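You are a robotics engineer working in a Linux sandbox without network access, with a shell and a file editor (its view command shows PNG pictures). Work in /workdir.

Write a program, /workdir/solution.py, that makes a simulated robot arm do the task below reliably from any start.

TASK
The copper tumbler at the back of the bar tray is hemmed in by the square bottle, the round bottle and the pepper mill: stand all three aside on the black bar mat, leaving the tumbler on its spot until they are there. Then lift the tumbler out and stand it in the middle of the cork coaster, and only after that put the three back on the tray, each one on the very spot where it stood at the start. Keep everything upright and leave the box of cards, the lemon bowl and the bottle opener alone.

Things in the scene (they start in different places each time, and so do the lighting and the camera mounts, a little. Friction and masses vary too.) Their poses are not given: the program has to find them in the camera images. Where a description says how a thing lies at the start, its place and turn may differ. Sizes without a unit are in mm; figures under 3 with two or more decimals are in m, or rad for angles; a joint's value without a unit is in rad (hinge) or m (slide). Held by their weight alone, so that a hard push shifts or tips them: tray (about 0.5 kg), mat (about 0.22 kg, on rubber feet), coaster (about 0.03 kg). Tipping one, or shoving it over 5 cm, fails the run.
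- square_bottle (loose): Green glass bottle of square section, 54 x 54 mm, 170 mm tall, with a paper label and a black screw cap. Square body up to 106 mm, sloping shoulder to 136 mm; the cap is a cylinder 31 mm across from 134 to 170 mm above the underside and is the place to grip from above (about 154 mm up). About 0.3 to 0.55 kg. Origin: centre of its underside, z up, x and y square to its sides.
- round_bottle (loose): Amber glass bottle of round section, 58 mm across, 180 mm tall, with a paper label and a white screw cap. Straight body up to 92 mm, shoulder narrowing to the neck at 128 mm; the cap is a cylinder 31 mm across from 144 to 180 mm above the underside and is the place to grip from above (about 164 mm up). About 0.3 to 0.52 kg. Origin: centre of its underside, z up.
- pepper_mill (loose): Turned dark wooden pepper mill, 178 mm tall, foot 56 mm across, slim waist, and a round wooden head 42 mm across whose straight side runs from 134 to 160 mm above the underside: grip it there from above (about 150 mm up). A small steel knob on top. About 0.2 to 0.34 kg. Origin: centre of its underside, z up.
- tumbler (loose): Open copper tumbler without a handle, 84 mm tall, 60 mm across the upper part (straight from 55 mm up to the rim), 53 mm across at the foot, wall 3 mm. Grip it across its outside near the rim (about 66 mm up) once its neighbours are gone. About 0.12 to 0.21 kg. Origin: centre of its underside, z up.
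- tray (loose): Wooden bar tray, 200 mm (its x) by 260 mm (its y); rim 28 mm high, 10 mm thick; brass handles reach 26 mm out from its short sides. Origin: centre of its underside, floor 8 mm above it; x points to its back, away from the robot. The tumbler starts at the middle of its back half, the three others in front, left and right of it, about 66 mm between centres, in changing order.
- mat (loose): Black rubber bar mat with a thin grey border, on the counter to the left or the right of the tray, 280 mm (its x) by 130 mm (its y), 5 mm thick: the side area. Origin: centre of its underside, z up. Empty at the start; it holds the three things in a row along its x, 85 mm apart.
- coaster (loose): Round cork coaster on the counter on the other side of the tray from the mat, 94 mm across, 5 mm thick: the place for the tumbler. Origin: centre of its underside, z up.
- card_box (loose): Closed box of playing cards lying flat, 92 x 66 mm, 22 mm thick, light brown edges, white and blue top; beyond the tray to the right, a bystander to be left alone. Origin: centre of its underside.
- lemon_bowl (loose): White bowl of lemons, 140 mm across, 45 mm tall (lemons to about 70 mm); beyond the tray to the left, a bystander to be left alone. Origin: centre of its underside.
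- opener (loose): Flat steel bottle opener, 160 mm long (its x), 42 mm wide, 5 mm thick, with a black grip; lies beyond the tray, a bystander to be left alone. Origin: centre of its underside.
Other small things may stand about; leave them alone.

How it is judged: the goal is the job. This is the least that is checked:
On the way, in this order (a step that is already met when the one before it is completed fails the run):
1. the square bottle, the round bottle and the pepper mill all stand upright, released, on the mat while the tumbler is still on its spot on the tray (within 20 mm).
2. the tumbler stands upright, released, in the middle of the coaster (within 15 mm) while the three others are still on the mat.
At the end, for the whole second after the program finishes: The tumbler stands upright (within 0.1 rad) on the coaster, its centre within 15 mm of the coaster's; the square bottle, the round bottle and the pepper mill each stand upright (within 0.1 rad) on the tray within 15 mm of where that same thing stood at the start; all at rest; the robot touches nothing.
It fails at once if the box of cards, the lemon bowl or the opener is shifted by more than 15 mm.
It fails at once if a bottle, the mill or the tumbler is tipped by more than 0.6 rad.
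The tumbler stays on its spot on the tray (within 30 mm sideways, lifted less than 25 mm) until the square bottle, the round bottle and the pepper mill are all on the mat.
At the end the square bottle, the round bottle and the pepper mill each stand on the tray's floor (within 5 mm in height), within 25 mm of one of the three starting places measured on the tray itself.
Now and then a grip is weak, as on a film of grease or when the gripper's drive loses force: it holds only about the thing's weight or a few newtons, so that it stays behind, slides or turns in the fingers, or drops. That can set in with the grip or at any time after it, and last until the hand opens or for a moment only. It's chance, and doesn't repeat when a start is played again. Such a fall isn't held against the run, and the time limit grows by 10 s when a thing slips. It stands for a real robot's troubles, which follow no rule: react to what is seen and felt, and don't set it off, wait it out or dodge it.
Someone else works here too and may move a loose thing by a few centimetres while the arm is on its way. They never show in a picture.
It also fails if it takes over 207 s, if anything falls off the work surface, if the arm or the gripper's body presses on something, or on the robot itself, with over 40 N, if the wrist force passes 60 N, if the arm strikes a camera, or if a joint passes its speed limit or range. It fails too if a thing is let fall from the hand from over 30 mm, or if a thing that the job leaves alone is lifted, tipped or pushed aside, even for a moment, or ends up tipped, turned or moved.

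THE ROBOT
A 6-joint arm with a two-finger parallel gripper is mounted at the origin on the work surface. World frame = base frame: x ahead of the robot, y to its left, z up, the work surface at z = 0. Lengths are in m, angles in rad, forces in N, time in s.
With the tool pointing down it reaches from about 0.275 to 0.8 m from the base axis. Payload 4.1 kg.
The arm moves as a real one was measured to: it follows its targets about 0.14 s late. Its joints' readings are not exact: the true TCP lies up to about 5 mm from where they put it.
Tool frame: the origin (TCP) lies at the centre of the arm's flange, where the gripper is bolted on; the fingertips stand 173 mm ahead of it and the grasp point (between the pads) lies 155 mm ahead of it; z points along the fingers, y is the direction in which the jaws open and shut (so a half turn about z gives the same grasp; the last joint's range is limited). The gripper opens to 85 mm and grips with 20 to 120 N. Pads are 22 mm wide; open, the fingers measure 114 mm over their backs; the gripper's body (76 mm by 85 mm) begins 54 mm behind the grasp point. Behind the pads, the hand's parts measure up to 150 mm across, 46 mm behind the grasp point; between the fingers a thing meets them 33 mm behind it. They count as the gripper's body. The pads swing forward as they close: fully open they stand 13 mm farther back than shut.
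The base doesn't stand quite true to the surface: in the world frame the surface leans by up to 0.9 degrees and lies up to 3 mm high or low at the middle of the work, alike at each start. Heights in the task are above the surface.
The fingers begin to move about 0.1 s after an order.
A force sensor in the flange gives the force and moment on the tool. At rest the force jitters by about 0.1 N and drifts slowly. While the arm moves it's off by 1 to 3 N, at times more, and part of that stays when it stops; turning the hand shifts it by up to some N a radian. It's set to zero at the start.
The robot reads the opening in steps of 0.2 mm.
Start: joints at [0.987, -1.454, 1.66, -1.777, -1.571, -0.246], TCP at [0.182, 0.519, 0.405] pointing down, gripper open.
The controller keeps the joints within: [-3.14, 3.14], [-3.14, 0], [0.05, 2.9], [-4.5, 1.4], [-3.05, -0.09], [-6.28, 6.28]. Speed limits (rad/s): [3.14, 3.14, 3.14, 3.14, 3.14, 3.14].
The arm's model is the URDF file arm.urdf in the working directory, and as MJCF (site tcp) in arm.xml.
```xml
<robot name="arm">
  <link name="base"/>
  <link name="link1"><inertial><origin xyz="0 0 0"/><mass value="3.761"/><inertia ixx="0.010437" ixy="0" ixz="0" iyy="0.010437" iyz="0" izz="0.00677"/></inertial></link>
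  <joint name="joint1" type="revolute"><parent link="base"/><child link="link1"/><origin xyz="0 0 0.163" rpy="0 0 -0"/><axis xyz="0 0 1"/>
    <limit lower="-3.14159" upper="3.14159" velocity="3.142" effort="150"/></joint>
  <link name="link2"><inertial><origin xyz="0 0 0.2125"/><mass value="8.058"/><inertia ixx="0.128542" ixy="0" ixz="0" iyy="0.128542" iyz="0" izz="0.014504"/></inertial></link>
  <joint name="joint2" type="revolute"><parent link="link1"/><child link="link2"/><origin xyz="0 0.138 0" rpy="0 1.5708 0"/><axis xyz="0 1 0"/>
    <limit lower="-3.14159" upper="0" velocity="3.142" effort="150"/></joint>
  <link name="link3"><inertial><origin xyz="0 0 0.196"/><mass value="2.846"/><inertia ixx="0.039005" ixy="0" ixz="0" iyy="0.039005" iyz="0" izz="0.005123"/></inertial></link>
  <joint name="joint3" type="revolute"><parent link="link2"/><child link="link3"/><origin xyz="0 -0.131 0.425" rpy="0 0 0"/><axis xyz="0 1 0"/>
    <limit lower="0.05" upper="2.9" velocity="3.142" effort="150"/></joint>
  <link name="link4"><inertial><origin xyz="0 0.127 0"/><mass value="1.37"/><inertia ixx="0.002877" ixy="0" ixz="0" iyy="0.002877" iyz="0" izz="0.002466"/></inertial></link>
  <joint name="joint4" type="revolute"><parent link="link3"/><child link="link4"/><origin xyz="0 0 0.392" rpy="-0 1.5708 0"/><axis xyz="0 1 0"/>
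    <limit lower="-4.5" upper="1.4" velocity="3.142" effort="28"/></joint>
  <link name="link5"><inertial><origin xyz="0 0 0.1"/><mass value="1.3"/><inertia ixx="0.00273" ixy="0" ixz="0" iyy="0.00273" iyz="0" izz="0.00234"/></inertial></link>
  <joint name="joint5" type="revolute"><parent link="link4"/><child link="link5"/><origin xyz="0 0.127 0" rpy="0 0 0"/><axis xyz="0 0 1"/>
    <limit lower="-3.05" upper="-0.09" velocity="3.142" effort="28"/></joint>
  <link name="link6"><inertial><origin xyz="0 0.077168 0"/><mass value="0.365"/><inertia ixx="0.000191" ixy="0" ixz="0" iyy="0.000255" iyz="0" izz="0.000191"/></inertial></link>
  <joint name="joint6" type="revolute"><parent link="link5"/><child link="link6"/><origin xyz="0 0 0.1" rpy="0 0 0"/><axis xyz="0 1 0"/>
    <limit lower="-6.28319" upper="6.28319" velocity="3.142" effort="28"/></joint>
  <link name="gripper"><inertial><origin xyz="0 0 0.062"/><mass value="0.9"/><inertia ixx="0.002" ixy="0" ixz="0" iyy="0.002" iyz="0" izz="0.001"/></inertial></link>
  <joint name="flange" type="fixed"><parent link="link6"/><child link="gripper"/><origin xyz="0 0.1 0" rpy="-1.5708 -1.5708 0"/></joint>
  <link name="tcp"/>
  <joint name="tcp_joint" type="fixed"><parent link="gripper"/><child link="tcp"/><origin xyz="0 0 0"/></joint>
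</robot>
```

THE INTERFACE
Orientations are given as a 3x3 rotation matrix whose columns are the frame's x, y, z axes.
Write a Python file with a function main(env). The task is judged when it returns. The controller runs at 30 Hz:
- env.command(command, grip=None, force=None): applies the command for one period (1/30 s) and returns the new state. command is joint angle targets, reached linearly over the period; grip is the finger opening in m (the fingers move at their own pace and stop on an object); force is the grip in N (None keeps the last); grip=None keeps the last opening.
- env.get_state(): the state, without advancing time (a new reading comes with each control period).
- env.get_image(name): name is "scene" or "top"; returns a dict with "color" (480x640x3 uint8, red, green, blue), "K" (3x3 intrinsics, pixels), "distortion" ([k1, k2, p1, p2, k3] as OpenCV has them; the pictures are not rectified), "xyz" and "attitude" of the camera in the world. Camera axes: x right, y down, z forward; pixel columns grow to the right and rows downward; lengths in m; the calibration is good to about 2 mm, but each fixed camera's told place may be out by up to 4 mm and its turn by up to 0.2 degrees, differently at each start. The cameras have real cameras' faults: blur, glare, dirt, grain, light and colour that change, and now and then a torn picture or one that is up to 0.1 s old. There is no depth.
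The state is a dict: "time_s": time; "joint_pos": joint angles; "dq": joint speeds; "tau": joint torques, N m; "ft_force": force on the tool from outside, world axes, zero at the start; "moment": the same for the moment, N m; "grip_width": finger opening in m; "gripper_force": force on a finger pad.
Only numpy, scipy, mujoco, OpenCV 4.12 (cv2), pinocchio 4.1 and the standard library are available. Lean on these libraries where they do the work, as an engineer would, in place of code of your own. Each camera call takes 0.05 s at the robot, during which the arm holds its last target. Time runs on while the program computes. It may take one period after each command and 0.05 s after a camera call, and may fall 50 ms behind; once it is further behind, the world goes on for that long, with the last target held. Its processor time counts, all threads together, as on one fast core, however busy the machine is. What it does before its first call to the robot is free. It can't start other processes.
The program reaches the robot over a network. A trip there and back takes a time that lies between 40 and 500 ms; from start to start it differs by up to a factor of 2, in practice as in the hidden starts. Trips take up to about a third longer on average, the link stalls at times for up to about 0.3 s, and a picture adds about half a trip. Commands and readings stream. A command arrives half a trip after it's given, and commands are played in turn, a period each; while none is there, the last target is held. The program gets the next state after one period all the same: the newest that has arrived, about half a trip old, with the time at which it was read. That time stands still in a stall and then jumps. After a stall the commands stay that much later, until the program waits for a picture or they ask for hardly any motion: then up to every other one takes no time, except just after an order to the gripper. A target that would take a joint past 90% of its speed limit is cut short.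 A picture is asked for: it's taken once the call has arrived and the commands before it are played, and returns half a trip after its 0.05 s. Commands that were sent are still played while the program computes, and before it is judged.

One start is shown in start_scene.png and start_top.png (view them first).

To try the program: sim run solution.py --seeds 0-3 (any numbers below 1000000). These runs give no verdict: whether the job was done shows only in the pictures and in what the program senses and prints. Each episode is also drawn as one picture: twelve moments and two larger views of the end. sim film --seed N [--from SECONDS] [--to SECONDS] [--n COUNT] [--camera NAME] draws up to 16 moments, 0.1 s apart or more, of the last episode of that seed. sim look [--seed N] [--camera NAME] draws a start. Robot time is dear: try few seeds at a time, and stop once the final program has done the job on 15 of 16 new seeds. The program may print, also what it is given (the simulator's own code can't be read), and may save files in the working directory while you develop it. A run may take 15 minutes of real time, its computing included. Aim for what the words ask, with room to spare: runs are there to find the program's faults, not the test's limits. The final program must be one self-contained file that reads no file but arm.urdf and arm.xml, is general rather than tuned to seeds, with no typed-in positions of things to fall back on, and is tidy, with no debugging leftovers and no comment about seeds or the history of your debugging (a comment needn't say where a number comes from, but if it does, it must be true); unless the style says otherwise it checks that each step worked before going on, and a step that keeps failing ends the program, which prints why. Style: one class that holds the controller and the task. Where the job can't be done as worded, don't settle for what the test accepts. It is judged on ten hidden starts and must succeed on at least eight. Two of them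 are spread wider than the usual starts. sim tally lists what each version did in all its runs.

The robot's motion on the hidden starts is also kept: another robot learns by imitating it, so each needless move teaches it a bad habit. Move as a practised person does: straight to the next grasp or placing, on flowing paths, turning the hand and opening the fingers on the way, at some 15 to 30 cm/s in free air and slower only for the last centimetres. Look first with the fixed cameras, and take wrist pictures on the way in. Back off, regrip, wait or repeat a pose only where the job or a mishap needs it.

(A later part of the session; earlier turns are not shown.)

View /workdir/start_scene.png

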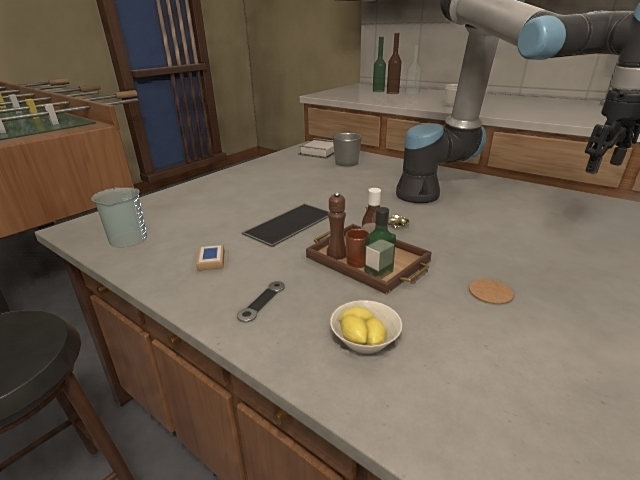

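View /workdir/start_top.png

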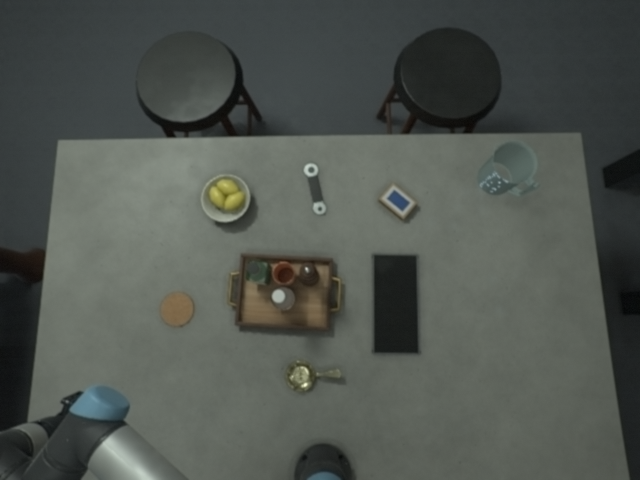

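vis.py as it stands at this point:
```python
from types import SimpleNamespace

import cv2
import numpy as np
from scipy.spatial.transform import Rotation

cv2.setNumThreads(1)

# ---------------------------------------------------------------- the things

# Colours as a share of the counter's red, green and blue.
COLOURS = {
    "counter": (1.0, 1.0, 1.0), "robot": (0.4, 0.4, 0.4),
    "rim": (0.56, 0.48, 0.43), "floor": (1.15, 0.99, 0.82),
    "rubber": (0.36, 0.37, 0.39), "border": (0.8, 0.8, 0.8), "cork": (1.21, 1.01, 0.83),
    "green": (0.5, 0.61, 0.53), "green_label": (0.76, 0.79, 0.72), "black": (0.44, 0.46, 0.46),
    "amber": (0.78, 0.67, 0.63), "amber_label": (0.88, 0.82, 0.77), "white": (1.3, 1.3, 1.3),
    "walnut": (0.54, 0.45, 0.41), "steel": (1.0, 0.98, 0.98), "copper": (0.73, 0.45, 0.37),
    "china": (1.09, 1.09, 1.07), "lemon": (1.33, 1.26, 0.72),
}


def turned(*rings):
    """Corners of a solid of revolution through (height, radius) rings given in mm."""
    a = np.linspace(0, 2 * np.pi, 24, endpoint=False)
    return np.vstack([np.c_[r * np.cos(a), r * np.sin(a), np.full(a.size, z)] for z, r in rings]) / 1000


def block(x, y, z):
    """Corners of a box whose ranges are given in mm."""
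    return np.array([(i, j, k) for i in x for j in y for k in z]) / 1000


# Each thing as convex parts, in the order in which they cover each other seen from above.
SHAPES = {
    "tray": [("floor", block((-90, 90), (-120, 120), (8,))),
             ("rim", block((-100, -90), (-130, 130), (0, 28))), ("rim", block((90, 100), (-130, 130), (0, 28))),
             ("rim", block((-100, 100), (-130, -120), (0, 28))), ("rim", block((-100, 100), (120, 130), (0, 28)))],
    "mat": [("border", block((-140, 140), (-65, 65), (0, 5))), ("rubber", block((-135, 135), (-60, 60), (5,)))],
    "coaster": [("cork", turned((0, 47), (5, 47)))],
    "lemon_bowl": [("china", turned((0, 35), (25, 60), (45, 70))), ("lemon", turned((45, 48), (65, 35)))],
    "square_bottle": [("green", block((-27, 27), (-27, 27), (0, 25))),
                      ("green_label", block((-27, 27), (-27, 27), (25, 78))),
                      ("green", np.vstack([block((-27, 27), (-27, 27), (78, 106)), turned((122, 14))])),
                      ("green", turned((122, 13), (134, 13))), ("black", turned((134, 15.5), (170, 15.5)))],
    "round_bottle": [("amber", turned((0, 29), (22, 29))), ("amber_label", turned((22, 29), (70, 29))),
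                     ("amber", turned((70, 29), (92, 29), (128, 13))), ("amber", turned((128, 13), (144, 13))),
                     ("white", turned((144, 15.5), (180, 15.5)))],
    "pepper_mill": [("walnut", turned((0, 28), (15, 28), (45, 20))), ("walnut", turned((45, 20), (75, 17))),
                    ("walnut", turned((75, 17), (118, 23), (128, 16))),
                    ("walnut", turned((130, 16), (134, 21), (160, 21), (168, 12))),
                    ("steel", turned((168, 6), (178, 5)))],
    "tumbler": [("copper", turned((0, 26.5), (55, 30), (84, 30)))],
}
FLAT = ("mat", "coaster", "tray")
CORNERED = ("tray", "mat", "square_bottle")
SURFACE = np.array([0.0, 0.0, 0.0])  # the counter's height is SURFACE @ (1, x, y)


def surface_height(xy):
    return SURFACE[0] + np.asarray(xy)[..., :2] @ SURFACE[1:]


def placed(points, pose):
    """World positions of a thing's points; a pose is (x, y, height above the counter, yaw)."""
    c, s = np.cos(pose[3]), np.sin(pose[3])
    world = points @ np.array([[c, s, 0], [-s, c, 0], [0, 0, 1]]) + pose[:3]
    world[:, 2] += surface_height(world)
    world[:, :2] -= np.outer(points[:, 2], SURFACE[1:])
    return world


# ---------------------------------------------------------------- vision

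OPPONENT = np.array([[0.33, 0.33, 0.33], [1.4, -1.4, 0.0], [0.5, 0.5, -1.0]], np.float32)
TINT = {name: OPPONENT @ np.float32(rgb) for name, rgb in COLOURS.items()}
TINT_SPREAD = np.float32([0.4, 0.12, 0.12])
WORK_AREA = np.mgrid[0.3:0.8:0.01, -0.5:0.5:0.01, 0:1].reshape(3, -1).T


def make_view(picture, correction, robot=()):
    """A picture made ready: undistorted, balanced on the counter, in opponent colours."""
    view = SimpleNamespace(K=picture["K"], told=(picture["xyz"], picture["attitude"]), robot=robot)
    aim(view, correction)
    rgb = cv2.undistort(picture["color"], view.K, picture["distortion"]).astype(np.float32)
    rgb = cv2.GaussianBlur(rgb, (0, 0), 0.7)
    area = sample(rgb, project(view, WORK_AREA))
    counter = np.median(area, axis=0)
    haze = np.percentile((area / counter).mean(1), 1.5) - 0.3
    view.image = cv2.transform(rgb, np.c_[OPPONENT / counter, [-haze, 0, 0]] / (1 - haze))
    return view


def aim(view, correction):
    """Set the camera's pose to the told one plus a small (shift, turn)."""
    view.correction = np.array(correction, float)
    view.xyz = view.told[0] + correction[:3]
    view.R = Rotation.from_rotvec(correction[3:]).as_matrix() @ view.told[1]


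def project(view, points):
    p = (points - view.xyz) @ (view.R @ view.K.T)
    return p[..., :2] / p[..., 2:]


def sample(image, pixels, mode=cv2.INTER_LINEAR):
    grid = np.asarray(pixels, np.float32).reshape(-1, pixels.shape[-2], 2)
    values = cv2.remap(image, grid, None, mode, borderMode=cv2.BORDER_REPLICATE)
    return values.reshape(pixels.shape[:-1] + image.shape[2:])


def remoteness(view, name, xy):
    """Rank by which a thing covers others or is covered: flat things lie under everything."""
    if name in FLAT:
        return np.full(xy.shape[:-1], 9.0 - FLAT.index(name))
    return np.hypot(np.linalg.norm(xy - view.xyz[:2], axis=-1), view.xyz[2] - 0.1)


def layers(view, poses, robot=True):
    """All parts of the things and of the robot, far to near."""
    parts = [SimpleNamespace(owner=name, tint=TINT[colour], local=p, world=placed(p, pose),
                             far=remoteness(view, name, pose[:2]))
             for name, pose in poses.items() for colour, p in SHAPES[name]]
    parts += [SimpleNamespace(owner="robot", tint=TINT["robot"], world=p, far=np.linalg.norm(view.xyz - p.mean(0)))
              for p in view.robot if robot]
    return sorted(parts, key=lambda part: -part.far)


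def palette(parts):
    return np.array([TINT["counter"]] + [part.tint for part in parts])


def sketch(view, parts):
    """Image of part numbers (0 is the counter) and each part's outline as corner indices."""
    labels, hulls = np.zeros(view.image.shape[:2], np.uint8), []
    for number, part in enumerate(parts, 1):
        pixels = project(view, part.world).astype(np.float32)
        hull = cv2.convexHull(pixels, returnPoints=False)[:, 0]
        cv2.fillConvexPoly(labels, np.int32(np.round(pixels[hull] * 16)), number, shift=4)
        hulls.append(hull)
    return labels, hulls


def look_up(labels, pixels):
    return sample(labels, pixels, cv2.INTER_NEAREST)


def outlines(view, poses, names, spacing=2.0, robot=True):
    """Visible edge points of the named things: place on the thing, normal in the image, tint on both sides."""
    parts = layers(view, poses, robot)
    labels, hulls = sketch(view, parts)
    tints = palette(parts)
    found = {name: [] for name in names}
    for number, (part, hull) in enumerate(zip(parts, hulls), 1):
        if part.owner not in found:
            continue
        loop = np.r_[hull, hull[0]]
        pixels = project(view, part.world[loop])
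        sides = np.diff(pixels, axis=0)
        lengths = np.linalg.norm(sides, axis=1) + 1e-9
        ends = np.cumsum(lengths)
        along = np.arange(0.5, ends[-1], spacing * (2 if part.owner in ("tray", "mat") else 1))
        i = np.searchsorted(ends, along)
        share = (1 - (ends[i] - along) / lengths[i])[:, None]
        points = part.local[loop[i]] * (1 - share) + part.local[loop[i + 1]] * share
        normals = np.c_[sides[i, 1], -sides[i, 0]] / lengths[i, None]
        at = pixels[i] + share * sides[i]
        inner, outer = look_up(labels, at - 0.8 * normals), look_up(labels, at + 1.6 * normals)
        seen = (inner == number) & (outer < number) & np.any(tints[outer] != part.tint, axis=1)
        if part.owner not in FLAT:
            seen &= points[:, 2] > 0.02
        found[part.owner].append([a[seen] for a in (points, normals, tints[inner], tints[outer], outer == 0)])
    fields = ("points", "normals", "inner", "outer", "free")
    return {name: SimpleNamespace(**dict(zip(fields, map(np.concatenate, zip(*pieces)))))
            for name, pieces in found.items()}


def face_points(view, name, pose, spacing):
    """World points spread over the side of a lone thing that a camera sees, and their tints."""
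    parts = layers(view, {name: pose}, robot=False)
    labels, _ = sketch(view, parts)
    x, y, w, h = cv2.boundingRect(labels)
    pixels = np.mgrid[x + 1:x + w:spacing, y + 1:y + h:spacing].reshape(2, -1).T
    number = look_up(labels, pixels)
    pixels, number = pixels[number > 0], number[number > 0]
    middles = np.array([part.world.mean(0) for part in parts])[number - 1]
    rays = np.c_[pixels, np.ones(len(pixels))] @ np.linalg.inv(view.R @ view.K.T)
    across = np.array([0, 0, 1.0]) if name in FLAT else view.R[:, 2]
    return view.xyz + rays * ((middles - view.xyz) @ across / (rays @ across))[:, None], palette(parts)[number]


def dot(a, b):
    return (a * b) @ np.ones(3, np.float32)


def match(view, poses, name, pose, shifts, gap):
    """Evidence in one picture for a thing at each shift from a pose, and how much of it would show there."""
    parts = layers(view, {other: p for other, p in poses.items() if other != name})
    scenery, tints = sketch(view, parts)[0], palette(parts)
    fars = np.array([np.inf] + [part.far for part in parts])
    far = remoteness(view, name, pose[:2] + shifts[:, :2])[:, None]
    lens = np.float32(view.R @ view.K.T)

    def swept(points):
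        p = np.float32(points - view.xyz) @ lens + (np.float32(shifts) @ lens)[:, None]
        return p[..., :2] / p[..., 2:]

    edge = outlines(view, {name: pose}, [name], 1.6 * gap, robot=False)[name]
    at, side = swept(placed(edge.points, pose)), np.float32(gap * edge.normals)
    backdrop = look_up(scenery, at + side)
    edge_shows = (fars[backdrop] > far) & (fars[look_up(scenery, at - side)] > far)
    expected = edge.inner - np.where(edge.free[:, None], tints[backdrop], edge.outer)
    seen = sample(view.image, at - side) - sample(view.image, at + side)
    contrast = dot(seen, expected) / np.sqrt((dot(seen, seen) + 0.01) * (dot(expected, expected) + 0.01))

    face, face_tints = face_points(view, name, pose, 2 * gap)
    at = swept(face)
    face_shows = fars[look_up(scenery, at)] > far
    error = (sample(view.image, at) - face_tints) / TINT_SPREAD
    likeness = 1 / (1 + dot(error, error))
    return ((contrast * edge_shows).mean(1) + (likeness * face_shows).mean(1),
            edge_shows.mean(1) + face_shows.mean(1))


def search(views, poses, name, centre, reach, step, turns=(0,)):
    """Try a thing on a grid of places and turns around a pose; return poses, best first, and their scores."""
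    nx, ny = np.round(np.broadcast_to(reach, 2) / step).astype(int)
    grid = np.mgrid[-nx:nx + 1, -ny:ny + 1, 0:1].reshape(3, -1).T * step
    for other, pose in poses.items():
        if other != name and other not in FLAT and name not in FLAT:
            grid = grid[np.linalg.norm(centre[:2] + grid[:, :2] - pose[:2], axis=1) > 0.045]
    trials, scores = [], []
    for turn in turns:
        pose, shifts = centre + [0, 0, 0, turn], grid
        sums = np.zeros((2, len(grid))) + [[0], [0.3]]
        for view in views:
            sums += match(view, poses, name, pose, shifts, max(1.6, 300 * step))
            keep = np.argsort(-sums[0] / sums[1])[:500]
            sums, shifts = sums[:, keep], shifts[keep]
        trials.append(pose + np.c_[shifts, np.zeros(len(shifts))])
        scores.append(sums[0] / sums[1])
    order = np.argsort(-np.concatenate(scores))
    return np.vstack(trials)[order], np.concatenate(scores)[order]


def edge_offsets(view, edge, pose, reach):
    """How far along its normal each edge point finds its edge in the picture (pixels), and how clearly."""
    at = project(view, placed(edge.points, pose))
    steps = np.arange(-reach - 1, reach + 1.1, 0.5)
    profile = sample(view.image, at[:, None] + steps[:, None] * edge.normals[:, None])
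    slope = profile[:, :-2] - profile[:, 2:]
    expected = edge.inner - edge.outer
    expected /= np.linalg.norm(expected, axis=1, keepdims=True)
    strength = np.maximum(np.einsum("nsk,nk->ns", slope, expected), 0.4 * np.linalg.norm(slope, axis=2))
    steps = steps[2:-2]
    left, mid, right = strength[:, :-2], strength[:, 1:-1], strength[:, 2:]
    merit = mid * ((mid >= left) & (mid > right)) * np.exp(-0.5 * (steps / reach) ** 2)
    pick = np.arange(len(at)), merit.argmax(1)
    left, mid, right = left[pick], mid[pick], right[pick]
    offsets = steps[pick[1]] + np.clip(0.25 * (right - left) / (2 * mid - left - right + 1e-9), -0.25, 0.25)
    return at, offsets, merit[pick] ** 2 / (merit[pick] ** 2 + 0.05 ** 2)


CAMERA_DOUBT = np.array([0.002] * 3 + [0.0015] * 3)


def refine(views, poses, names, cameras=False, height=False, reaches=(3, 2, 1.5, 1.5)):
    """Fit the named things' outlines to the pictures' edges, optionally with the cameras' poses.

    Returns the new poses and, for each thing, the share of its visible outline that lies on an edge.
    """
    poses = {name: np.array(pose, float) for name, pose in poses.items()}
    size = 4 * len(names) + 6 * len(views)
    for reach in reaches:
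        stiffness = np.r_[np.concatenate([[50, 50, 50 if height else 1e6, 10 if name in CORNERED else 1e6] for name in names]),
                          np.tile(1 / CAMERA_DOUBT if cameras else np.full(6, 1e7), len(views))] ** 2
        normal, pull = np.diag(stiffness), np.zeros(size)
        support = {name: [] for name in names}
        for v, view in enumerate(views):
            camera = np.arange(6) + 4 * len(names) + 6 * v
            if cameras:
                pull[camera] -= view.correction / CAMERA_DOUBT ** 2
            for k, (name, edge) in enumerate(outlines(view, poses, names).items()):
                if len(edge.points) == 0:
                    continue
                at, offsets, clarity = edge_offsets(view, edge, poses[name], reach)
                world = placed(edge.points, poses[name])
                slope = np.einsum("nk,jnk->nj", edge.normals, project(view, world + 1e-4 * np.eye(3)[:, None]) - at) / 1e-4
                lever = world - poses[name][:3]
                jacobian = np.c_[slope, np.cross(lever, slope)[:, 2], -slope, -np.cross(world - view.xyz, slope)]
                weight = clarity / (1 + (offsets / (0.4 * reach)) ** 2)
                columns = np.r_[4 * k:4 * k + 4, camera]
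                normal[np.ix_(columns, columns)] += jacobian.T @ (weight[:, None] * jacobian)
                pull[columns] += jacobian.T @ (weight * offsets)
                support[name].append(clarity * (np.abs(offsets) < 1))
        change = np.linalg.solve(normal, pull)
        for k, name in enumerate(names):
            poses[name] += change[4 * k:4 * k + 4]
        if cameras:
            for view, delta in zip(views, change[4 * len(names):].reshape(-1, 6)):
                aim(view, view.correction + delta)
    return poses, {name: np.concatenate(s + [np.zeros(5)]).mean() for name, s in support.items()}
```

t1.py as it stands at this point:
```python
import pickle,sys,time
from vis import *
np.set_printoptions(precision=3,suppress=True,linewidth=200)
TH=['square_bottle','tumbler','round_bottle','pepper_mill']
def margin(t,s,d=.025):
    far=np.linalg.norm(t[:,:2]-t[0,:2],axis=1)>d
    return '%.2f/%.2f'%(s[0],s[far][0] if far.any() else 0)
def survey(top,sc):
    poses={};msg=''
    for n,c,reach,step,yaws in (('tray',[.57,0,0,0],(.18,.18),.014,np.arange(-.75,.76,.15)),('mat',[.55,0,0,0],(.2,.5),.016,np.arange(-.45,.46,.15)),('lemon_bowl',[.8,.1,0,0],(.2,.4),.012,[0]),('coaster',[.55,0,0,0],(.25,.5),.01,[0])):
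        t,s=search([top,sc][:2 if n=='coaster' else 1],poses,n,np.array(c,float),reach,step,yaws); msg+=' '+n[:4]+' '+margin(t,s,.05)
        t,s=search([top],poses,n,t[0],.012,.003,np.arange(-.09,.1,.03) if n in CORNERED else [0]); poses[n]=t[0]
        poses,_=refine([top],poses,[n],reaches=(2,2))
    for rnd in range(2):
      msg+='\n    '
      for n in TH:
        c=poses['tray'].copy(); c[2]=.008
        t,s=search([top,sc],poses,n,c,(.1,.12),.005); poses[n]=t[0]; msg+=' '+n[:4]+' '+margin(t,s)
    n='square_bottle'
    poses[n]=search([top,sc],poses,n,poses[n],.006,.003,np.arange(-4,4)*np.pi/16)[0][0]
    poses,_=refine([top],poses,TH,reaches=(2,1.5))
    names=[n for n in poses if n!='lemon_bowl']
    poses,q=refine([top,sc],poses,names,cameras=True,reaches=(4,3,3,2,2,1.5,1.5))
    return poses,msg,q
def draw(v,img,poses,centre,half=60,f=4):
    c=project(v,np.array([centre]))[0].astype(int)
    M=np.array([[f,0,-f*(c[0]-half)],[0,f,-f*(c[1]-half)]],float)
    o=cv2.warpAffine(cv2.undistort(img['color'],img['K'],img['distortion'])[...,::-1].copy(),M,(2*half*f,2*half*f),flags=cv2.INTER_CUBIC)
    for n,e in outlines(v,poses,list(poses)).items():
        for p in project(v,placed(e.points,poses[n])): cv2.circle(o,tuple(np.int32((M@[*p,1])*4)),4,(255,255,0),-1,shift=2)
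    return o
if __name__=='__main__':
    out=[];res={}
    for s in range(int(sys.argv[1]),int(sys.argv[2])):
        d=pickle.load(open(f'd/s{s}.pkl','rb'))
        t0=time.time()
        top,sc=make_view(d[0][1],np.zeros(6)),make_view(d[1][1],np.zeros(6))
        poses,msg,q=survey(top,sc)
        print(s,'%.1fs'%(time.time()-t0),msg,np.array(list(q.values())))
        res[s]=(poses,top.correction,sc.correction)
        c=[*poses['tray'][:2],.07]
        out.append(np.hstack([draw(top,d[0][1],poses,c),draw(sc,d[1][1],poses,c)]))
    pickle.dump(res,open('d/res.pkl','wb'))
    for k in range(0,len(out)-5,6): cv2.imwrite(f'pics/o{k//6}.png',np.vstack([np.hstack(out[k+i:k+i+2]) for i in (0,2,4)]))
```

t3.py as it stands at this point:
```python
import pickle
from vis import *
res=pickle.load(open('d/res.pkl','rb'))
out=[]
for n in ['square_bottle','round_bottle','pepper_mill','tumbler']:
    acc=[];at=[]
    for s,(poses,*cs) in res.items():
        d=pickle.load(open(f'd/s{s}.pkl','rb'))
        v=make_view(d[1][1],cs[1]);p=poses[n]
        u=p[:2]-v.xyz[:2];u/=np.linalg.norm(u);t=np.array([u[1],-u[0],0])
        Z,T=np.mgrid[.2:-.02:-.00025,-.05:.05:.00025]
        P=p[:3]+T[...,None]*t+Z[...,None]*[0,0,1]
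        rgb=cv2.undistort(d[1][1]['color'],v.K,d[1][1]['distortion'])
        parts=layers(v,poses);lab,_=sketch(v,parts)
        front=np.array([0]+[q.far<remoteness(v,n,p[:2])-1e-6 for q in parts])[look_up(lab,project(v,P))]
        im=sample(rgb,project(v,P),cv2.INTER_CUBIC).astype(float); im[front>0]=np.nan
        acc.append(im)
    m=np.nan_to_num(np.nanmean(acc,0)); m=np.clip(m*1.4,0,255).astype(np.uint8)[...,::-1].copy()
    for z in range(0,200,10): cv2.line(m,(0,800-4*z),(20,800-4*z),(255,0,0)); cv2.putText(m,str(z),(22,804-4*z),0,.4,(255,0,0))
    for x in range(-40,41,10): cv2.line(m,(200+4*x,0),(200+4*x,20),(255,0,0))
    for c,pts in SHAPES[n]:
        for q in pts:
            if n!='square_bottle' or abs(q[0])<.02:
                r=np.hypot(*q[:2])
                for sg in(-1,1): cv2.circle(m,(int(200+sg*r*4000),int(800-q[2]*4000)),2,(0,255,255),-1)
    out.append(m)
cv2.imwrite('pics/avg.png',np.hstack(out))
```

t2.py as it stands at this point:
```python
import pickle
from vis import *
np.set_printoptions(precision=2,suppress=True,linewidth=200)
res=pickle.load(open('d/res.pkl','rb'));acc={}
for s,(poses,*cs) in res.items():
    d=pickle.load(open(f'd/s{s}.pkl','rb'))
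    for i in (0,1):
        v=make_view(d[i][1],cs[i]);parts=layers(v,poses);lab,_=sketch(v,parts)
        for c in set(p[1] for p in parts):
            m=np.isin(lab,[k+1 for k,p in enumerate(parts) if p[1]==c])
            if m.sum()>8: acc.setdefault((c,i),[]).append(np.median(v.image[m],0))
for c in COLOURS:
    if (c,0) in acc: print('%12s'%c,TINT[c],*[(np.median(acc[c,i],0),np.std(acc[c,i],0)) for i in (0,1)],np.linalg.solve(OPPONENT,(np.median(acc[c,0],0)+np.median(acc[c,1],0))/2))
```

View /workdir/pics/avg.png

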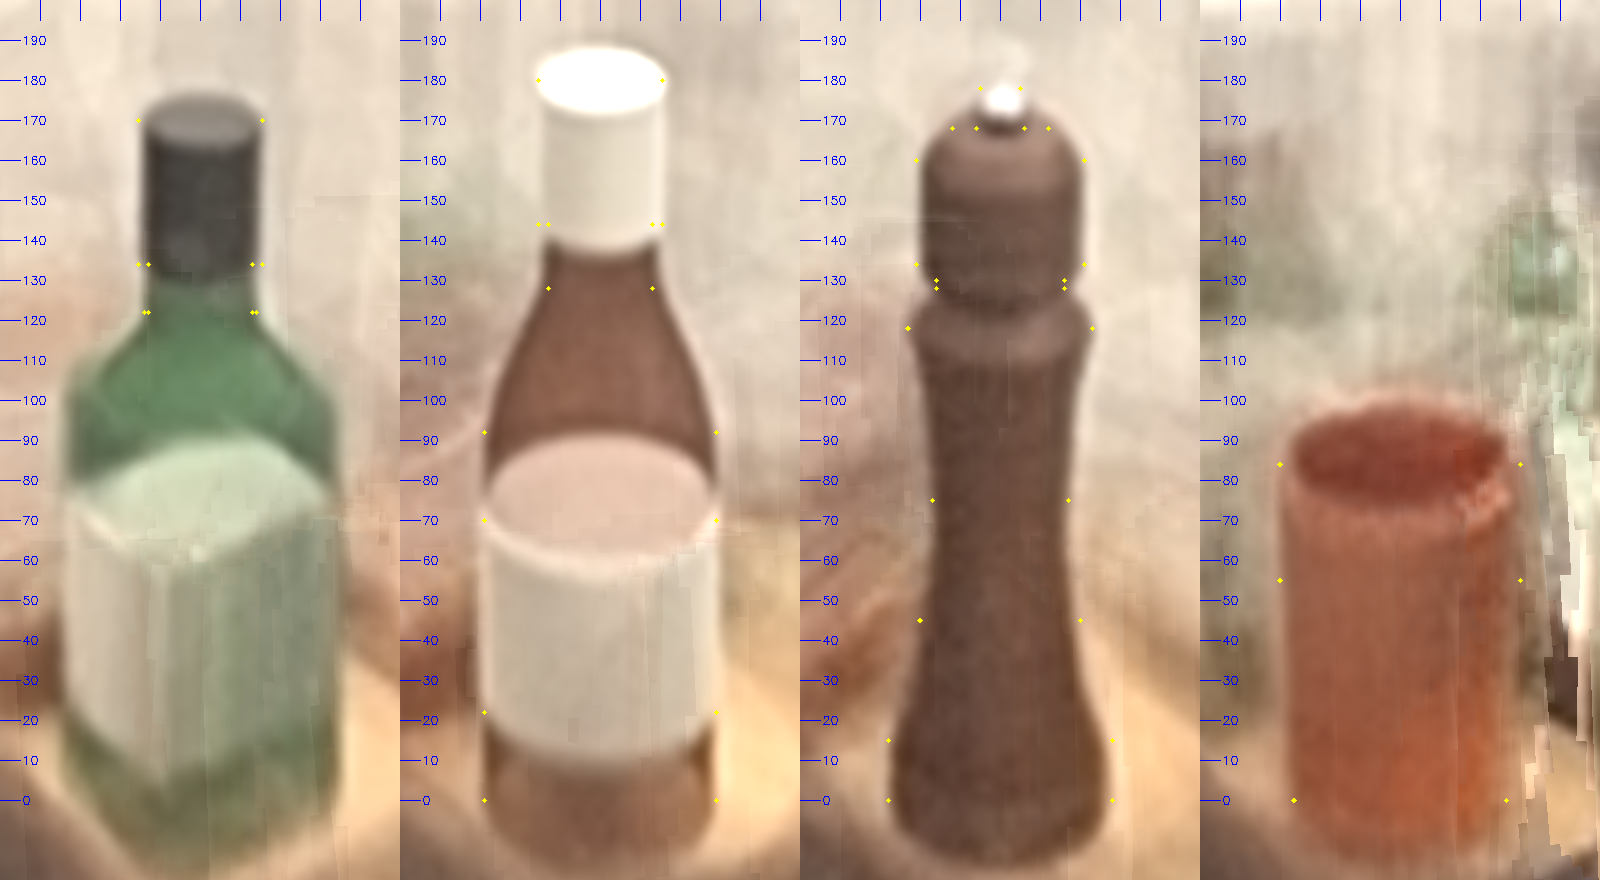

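```bash
cd /workdir; python - <<'E'
import re
s=open('vis.py').read()
a=s.index('# Colours as');b=s.index('def turned')
s=s[:a]+'''# Tints (brightness against the counter, redness, yellowness) as the top and the scene camera see them.
TINTS = {
    "counter": ((1, 0, 0), (1, 0, 0)),
    "robot": ((0.5, 0, 0), (0.4, 0, 0)),
    "rim": ((0.54, 0.12, 0.10), (0.43, 0.12, 0.07)),
    "floor": ((0.97, 0.24, 0.25), (0.98, 0.20, 0.22)),
    "rubber": ((0.33, -0.02, -0.03), (0.42, -0.02, -0.03)),
    "border": ((0.75, -0.02, -0.04), (0.74, -0.02, -0.03)),
    "cork": ((1.01, 0.29, 0.30), (1.00, 0.24, 0.23)),
    "green": ((0.60, -0.08, 0.07), (0.52, -0.13, 0.04)),
    "green_label": ((0.70, -0.10, 0.05), (0.80, -0.05, 0.04)),
    "black": ((0.50, -0.03, 0.00), (0.41, -0.01, -0.01)),
    "amber": ((0.79, 0.12, 0.08), (0.54, 0.16, 0.09)),
    "amber_label": ((0.84, 0.12, 0.07), (0.85, 0.05, 0.05)),
    "white": ((1.40, 0.01, -0.02), (1.00, -0.01, -0.01)),
    "walnut": ((0.51, 0.17, 0.13), (0.42, 0.10, 0.05)),
    "steel": ((0.95, 0.08, 0.03), (0.95, 0.01, -0.02)),
    "copper": ((0.62, 0.40, 0.25), (0.52, 0.32, 0.19)),
    "well": ((0.42, 0.40, 0.22), None),
    "mouth": (None, (0.40, 0.32, 0.15)),
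    "china": ((1.14, 0.00, 0.03), (1.01, 0.00, 0.02)),
    "lemon": ((1.13, 0.13, 0.61), (1.05, 0.07, 0.52)),
}
CAMERAS = ("top", "scene")


'''+s[b:]
a=s.index('    "square_bottle": [(');b=s.index('FLAT =')
s=s[:a]+'''    "square_bottle": [("green", np.vstack([block((-27, 27), (-27, 27), (0, 102)), turned((122, 14))])),
                      ("green_label", block((-27, 27), (-27, 27), (24, 76))),
                      ("green", turned((120, 14), (134, 14))), ("black", turned((134, 15.5), (170, 15.5)))],
    "round_bottle": [("amber", turned((0, 29), (92, 29), (128, 14))), ("amber_label", turned((26, 29), (76, 29))),
                     ("amber", turned((128, 14), (144, 14))), ("white", turned((144, 15.5), (180, 15.5)))],
    "pepper_mill": [("walnut", turned((0, 28), (10, 28), (35, 20))), ("walnut", turned((35, 20), (65, 16.5))),
                    ("walnut", turned((65, 16.5), (95, 18))), ("walnut", turned((95, 18), (118, 23), (126, 17))),
                    ("walnut", turned((130, 17), (134, 21), (160, 21), (168, 13))),
                    ("steel", turned((171, 5.5), (177, 5)))],
    "tumbler": [("copper", turned((0, 26.5), (55, 30), (84, 30))),
                ("well", turned((6, 23))), ("mouth", turned((84, 27)))],
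}
'''+s[b:]
s=re.sub(r'TINT = \{name.*\n','',s)
s=s.replace("def make_view(picture, correction, robot=()):","def make_view(camera, picture, correction, robot=()):")
s=s.replace("    aim(view, correction)\n    rgb","""    view.camera, column = camera, CAMERAS.index(camera)
    view.tints = {colour: np.float32(pair[column]) for colour, pair in TINTS.items() if pair[column]}
    aim(view, correction)
    rgb""")
s=s.replace("tint=TINT[colour]","tint=view.tints[colour]").replace("in SHAPES[name]]\n    parts +=","in SHAPES[name] if colour in view.tints]\n    parts +=").replace('TINT["robot"]','view.tints["robot"]')
s=s.replace('np.array([TINT["counter"]] + [part','np.float32([TINTS["counter"][0]] + [part')
s=s.replace("        if part.owner not in FLAT:\n","        if part.owner not in FLAT and view.camera == \"scene\":\n")
s=s.replace('along = np.arange(0.5, ends[-1], spacing * (2 if part.owner in ("tray", "mat") else 1))','along = np.linspace(0, ends[-1], max(14, int(ends[-1] / spacing / (2 if part.owner in ("tray", "mat") else 1))),\n                            endpoint=False)')
s=s.replace("max(1.6, 300 * step)","np.clip(300 * step, 1.6, 3)")
# weight by expected contrast
s=s.replace('''    contrast = dot(seen, expected) / np.sqrt((dot(seen, seen) + 0.01) * (dot(expected, expected) + 0.01))
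''','''    telling = np.minimum(np.sqrt(dot(expected, expected)), 0.4)
    contrast = dot(seen, expected) / np.sqrt((dot(seen, seen) + 0.02) * (dot(expected, expected) + 0.001))
    edge_shows = edge_shows * (telling + 0.05) / 0.2
''')
open('vis.py','w').write(s)
for f in ('t1.py','t2.py','t3.py'):
    t=open(f).read()
    t=t.replace("make_view(d[0]","make_view('top',d[0]").replace("make_view(d[1]","make_view('scene',d[1]").replace("make_view(d[i]","make_view(CAMERAS[i],d[i]")
    open(f,'w').write(t)
t=open('t1.py').read()
t=t.replace("(.18,.18),.014,np.arange(-.75,.76,.15)","(.18,.18),.012,np.arange(-.72,.73,.12)").replace("search([top],poses,n,t[0],.012,.003,np.arange(-.09,.1,.03)","search([top],poses,n,t[0],.018,.003,np.arange(-.12,.13,.04)")
open('t1.py','w').write(t)
E
cat > t2.py <<'E'
import pickle
from vis import *
np.set_printoptions(precision=2,suppress=True,linewidth=200)
res=pickle.load(open('d/res.pkl','rb'));acc={}
for s,(poses,*cs) in res.items():
    d=pickle.load(open(f'd/s{s}.pkl','rb'))
    for i in (0,1):
        v=make_view(CAMERAS[i],d[i][1],cs[i]);parts=layers(v,poses);lab,_=sketch(v,parts)
        for c in v.tints:
            m=np.isin(lab,[k+1 for k,p in enumerate(parts) if p.tint is v.tints[c]])
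            if m.sum()>8: acc.setdefault((c,i),[]).append(np.median(v.image[m],0))
for c in TINTS:
    print('%12s'%c,TINTS[c],*[np.median(acc[c,i],0) for i in (0,1) if (c,i) in acc])
E
OMP_NUM_THREADS=1 python t1.py 0 20; python t2.py
```

View /workdir/pics/o2.png

```text
0 1.5s  tray 0.63/0.33 mat 0.84/0.56 lemo 0.56/0.24 coas 0.69/0.33
     squa 0.50/0.28 tumb 0.42/0.35 roun 0.58/0.35 pepp 0.62/0.48
     squa 0.57/0.36 tumb 0.52/0.46 roun 0.57/0.35 pepp 0.64/0.49 [0.514 0.538 0.566 0.581 0.338 0.635 0.549]
1 1.1s  tray 0.56/0.37 mat 0.84/0.54 lemo 0.56/0.25 coas 0.67/0.31
     squa 0.50/0.34 tumb 0.50/0.36 roun 0.56/0.39 pepp 0.56/0.49
     squa 0.59/0.28 tumb 0.51/0.35 roun 0.56/0.38 pepp 0.55/0.49 [0.545 0.547 0.718 0.644 0.59  0.614 0.646]
2 1.3s  tray 0.51/0.35 mat 0.85/0.61 lemo 0.50/0.27 coas 0.74/0.37
     squa 0.46/0.31 tumb 0.45/0.43 roun 0.56/0.33 pepp 0.71/0.37
     squa 0.51/0.36 tumb 0.53/0.42 roun 0.56/0.34 pepp 0.70/0.37 [0.596 0.563 0.658 0.453 0.426 0.604 0.734]
3 1.4s  tray 0.55/0.28 mat 0.83/0.54 lemo 0.46/0.25 coas 0.72/0.32
     squa 0.52/0.30 tumb 0.58/0.44 roun 0.52/0.34 pepp 0.62/0.38
     squa 0.55/0.30 tumb 0.59/0.37 roun 0.64/0.34 pepp 0.63/0.38 [0.515 0.581 0.669 0.472 0.46  0.526 0.563]
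4 1.4s  tray 0.55/0.32 mat 0.79/0.55 lemo 0.56/0.21 coas 0.61/0.30
     squa 0.44/0.30 tumb 0.48/0.39 roun 0.58/0.35 pepp 0.73/0.42
     squa 0.45/0.33 tumb 0.45/0.39 roun 0.58/0.35 pepp 0.74/0.44 [0.341 0.568 0.514 0.421 0.511 0.731 0.662]
5 1.4s  tray 0.57/0.30 mat 0.78/0.54 lemo 0.57/0.28 coas 0.70/0.31
     squa 0.44/0.26 tumb 0.50/0.44 roun 0.59/0.39 pepp 0.62/0.41
     squa 0.58/0.26 tumb 0.55/0.46 roun 0.58/0.39 pepp 0.60/0.43 [0.647 0.552 0.616 0.483 0.457 0.66  0.57 ]
6 1.4s  tray 0.61/0.29 mat 0.82/0.54 lemo 0.62/0.25 coas 0.69/0.27
     squa 0.49/0.34 tumb 0.56/0.37 roun 0.60/0.33 pepp 0.76/0.38
     squa 0.54/0.36 tumb 0.62/0.41 roun 0.60/0.33 pepp 0.76/0.38 [0.606 0.526 0.513 0.448 0.482 0.668 0.671]
7 1.2s  tray 0.55/0.32 mat 0.83/0.57 lemo 0.56/0.26 coas 0.73/0.35
     squa 0.44/0.27 tumb 0.37/0.30 roun 0.56/0.31 pepp 0.52/0.47
     squa 0.53/0.35 tumb 0.41/0.39 roun 0.58/0.32 pepp 0.52/0.46 [0.543 0.584 0.581 0.518 0.306 0.625 0.399]
8 0.9s  tray 0.63/0.31 mat 0.85/0.55 lemo 0.58/0.23 coas 0.66/0.30
     squa 0.50/0.31 tumb 0.60/0.36 roun 0.64/0.35 pepp 0.73/0.58
     squa 0.62/0.41 tumb 0.60/0.38 roun 0.65/0.35 pepp 0.73/0.58 [0.513 0.521 0.443 0.625 0.472 0.629 0.657]
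9 0.9s  tray 0.57/0.38 mat 0.81/0.53 lemo 0.53/0.27 coas 0.60/0.35
     squa 0.45/0.23 tumb 0.55/0.34 roun 0.59/0.32 pepp 0.66/0.45
     squa 0.58/0.27 tumb 0.56/0.45 roun 0.60/0.32 pepp 0.66/0.45 [0.629 0.481 0.501 0.498 0.434 0.736 0.617]
10 1.3s  tray 0.57/0.33 mat 0.83/0.55 lemo 0.50/0.26 coas 0.76/0.37
     squa 0.47/0.36 tumb 0.54/0.36 roun 0.64/0.34 pepp 0.74/0.47
     squa 0.51/0.37 tumb 0.54/0.32 roun 0.64/0.34 pepp 0.74/0.47 [0.591 0.469 0.597 0.425 0.561 0.629 0.695]
11 1.4s  tray 0.52/0.34 mat 0.72/0.49 lemo 0.54/0.30 coas 0.73/0.33
     squa 0.51/0.31 tumb 0.46/0.37 roun 0.52/0.34 pepp 0.69/0.44
     squa 0.56/0.33 tumb 0.54/0.40 roun 0.60/0.34 pepp 0.69/0.44 [0.37  0.56  0.555 0.583 0.389 0.556 0.634]
12 1.3s  tray 0.51/0.30 mat 0.83/0.59 lemo 0.54/0.28 coas 0.74/0.27
     squa 0.46/0.31 tumb 0.46/0.43 roun 0.66/0.35 pepp 0.65/0.41
     squa 0.49/0.34 tumb 0.50/0.43 roun 0.66/0.35 pepp 0.63/0.41 [0.416 0.621 0.685 0.318 0.346 0.642 0.659]
13 1.4s  tray 0.61/0.31 mat 0.80/0.56 lemo 0.60/0.23 coas 0.77/0.37
     squa 0.47/0.29 tumb 0.50/0.40 roun 0.60/0.32 pepp 0.56/0.40
     squa 0.57/0.30 tumb 0.55/0.49 roun 0.56/0.34 pepp 0.58/0.49 [0.446 0.562 0.611 0.617 0.381 0.623 0.617]
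14 1.4s  tray 0.54/0.32 mat 0.80/0.53 lemo 0.42/0.28 coas 0.73/0.31
     squa 0.57/0.37 tumb 0.51/0.35 roun 0.54/0.35 pepp 0.61/0.42
     squa 0.57/0.38 tumb 0.55/0.33 roun 0.57/0.35 pepp 0.61/0.42 [0.438 0.549 0.414 0.423 0.449 0.653 0.557]
15 1.3s  tray 0.51/0.31 mat 0.85/0.56 lemo 0.54/0.26 coas 0.76/0.34
     squa 0.53/0.30 tumb 0.51/0.39 roun 0.59/0.36 pepp 0.68/0.38
     squa 0.58/0.31 tumb 0.58/0.49 roun 0.62/0.34 pepp 0.69/0.38 [0.619 0.505 0.633 0.597 0.367 0.569 0.619]
16 1.3s  tray 0.57/0.35 mat 0.82/0.55 lemo 0.49/0.25 coas 0.63/0.40
     squa 0.48/0.36 tumb 0.51/0.36 roun 0.61/0.38 pepp 0.71/0.44
     squa 0.50/0.35 tumb 0.60/0.34 roun 0.61/0.37 pepp 0.70/0.43 [0.643 0.571 0.462 0.373 0.479 0.554 0.628]
17 1.4s  tray 0.55/0.31 mat 0.83/0.55 lemo 0.60/0.28 coas 0.69/0.35
     squa 0.53/0.30 tumb 0.57/0.41 roun 0.55/0.32 pepp 0.62/0.49
     squa 0.57/0.36 tumb 0.61/0.44 roun 0.57/0.35 pepp 0.62/0.49 [0.575 0.553 0.528 0.55  0.517 0.617 0.662]
18 1.4s  tray 0.54/0.35 mat 0.80/0.56 lemo 0.62/0.23 coas 0.74/0.29
     squa 0.54/0.28 tumb 0.52/0.36 roun 0.56/0.30 pepp 0.79/0.55
     squa 0.59/0.34 tumb 0.60/0.37 roun 0.61/0.31 pepp 0.79/0.55 [0.527 0.522 0.506 0.581 0.36  0.585 0.703]
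19 1.3s  tray 0.53/0.30 mat 0.86/0.57 lemo 0.57/0.28 coas 0.71/0.38
     squa 0.50/0.24 tumb 0.44/0.43 roun 0.54/0.36 pepp 0.68/0.48
     squa 0.57/0.27 tumb 0.52/0.49 roun 0.55/0.36 pepp 0.69/0.51 [0.463 0.515 0.629 0.602 0.364 0.587 0.633]
     counter ((1, 0, 0), (1, 0, 0))
       robot ((0.5, 0, 0), (0.4, 0, 0))
         rim ((0.54, 0.12, 0.1), (0.43, 0.12, 0.07)) [0.54 0.12 0.1 ] [0.44 0.12 0.08]
       floor ((0.97, 0.24, 0.25), (0.98, 0.2, 0.22)) [0.97 0.24 0.25] [1.02 0.2  0.23]
      rubber ((0.33, -0.02, -0.03), (0.42, -0.02, -0.03)) [ 0.33 -0.02 -0.03] [ 0.42 -0.02 -0.03]
      border ((0.75, -0.02, -0.04), (0.74, -0.02, -0.03)) [ 0.75 -0.02 -0.04] [ 0.74 -0.02 -0.03]
        cork ((1.01, 0.29, 0.3), (1.0, 0.24, 0.23)) [1.01 0.29 0.29] [1.   0.24 0.23]
       green ((0.6, -0.08, 0.07), (0.52, -0.13, 0.04)) [0.63 0.09 0.15] [ 0.52 -0.12  0.04]
 green_label ((0.7, -0.1, 0.05), (0.8, -0.05, 0.04)) [ 0.67 -0.07  0.06] [ 0.74 -0.08  0.02]
       black ((0.5, -0.03, 0.0), (0.41, -0.01, -0.01)) [ 0.52 -0.04  0.01] [ 0.4  -0.01 -0.01]
       amber ((0.79, 0.12, 0.08), (0.54, 0.16, 0.09)) [0.76 0.16 0.15] [0.45 0.18 0.1 ]
 amber_label ((0.84, 0.12, 0.07), (0.85, 0.05, 0.05)) [0.83 0.12 0.08] [0.78 0.08 0.04]
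       white ((1.4, 0.01, -0.02), (1.0, -0.01, -0.01)) [ 1.44  0.03 -0.02] [ 1.01 -0.01 -0.02]
      walnut ((0.51, 0.17, 0.13), (0.42, 0.1, 0.05)) [0.5  0.16 0.12] [0.39 0.12 0.07]
       steel ((0.95, 0.08, 0.03), (0.95, 0.01, -0.02)) [0.86 0.1  0.02] [ 0.94 -0.01 -0.05]
      copper ((0.62, 0.4, 0.25), (0.52, 0.32, 0.19)) [0.56 0.4  0.24] [0.46 0.32 0.2 ]
        well ((0.42, 0.4, 0.22), None) [0.42 0.38 0.22]
       mouth (None, (0.4, 0.32, 0.15)) [0.4  0.35 0.18]
       china ((1.14, 0.0, 0.03), (1.01, 0.0, 0.02)) [ 1.15 -0.    0.04] [1.01 0.   0.02]
       lemon ((1.13, 0.13, 0.61), (1.05, 0.07, 0.52)) [1.13 0.12 0.61] [1.05 0.07 0.52]
```

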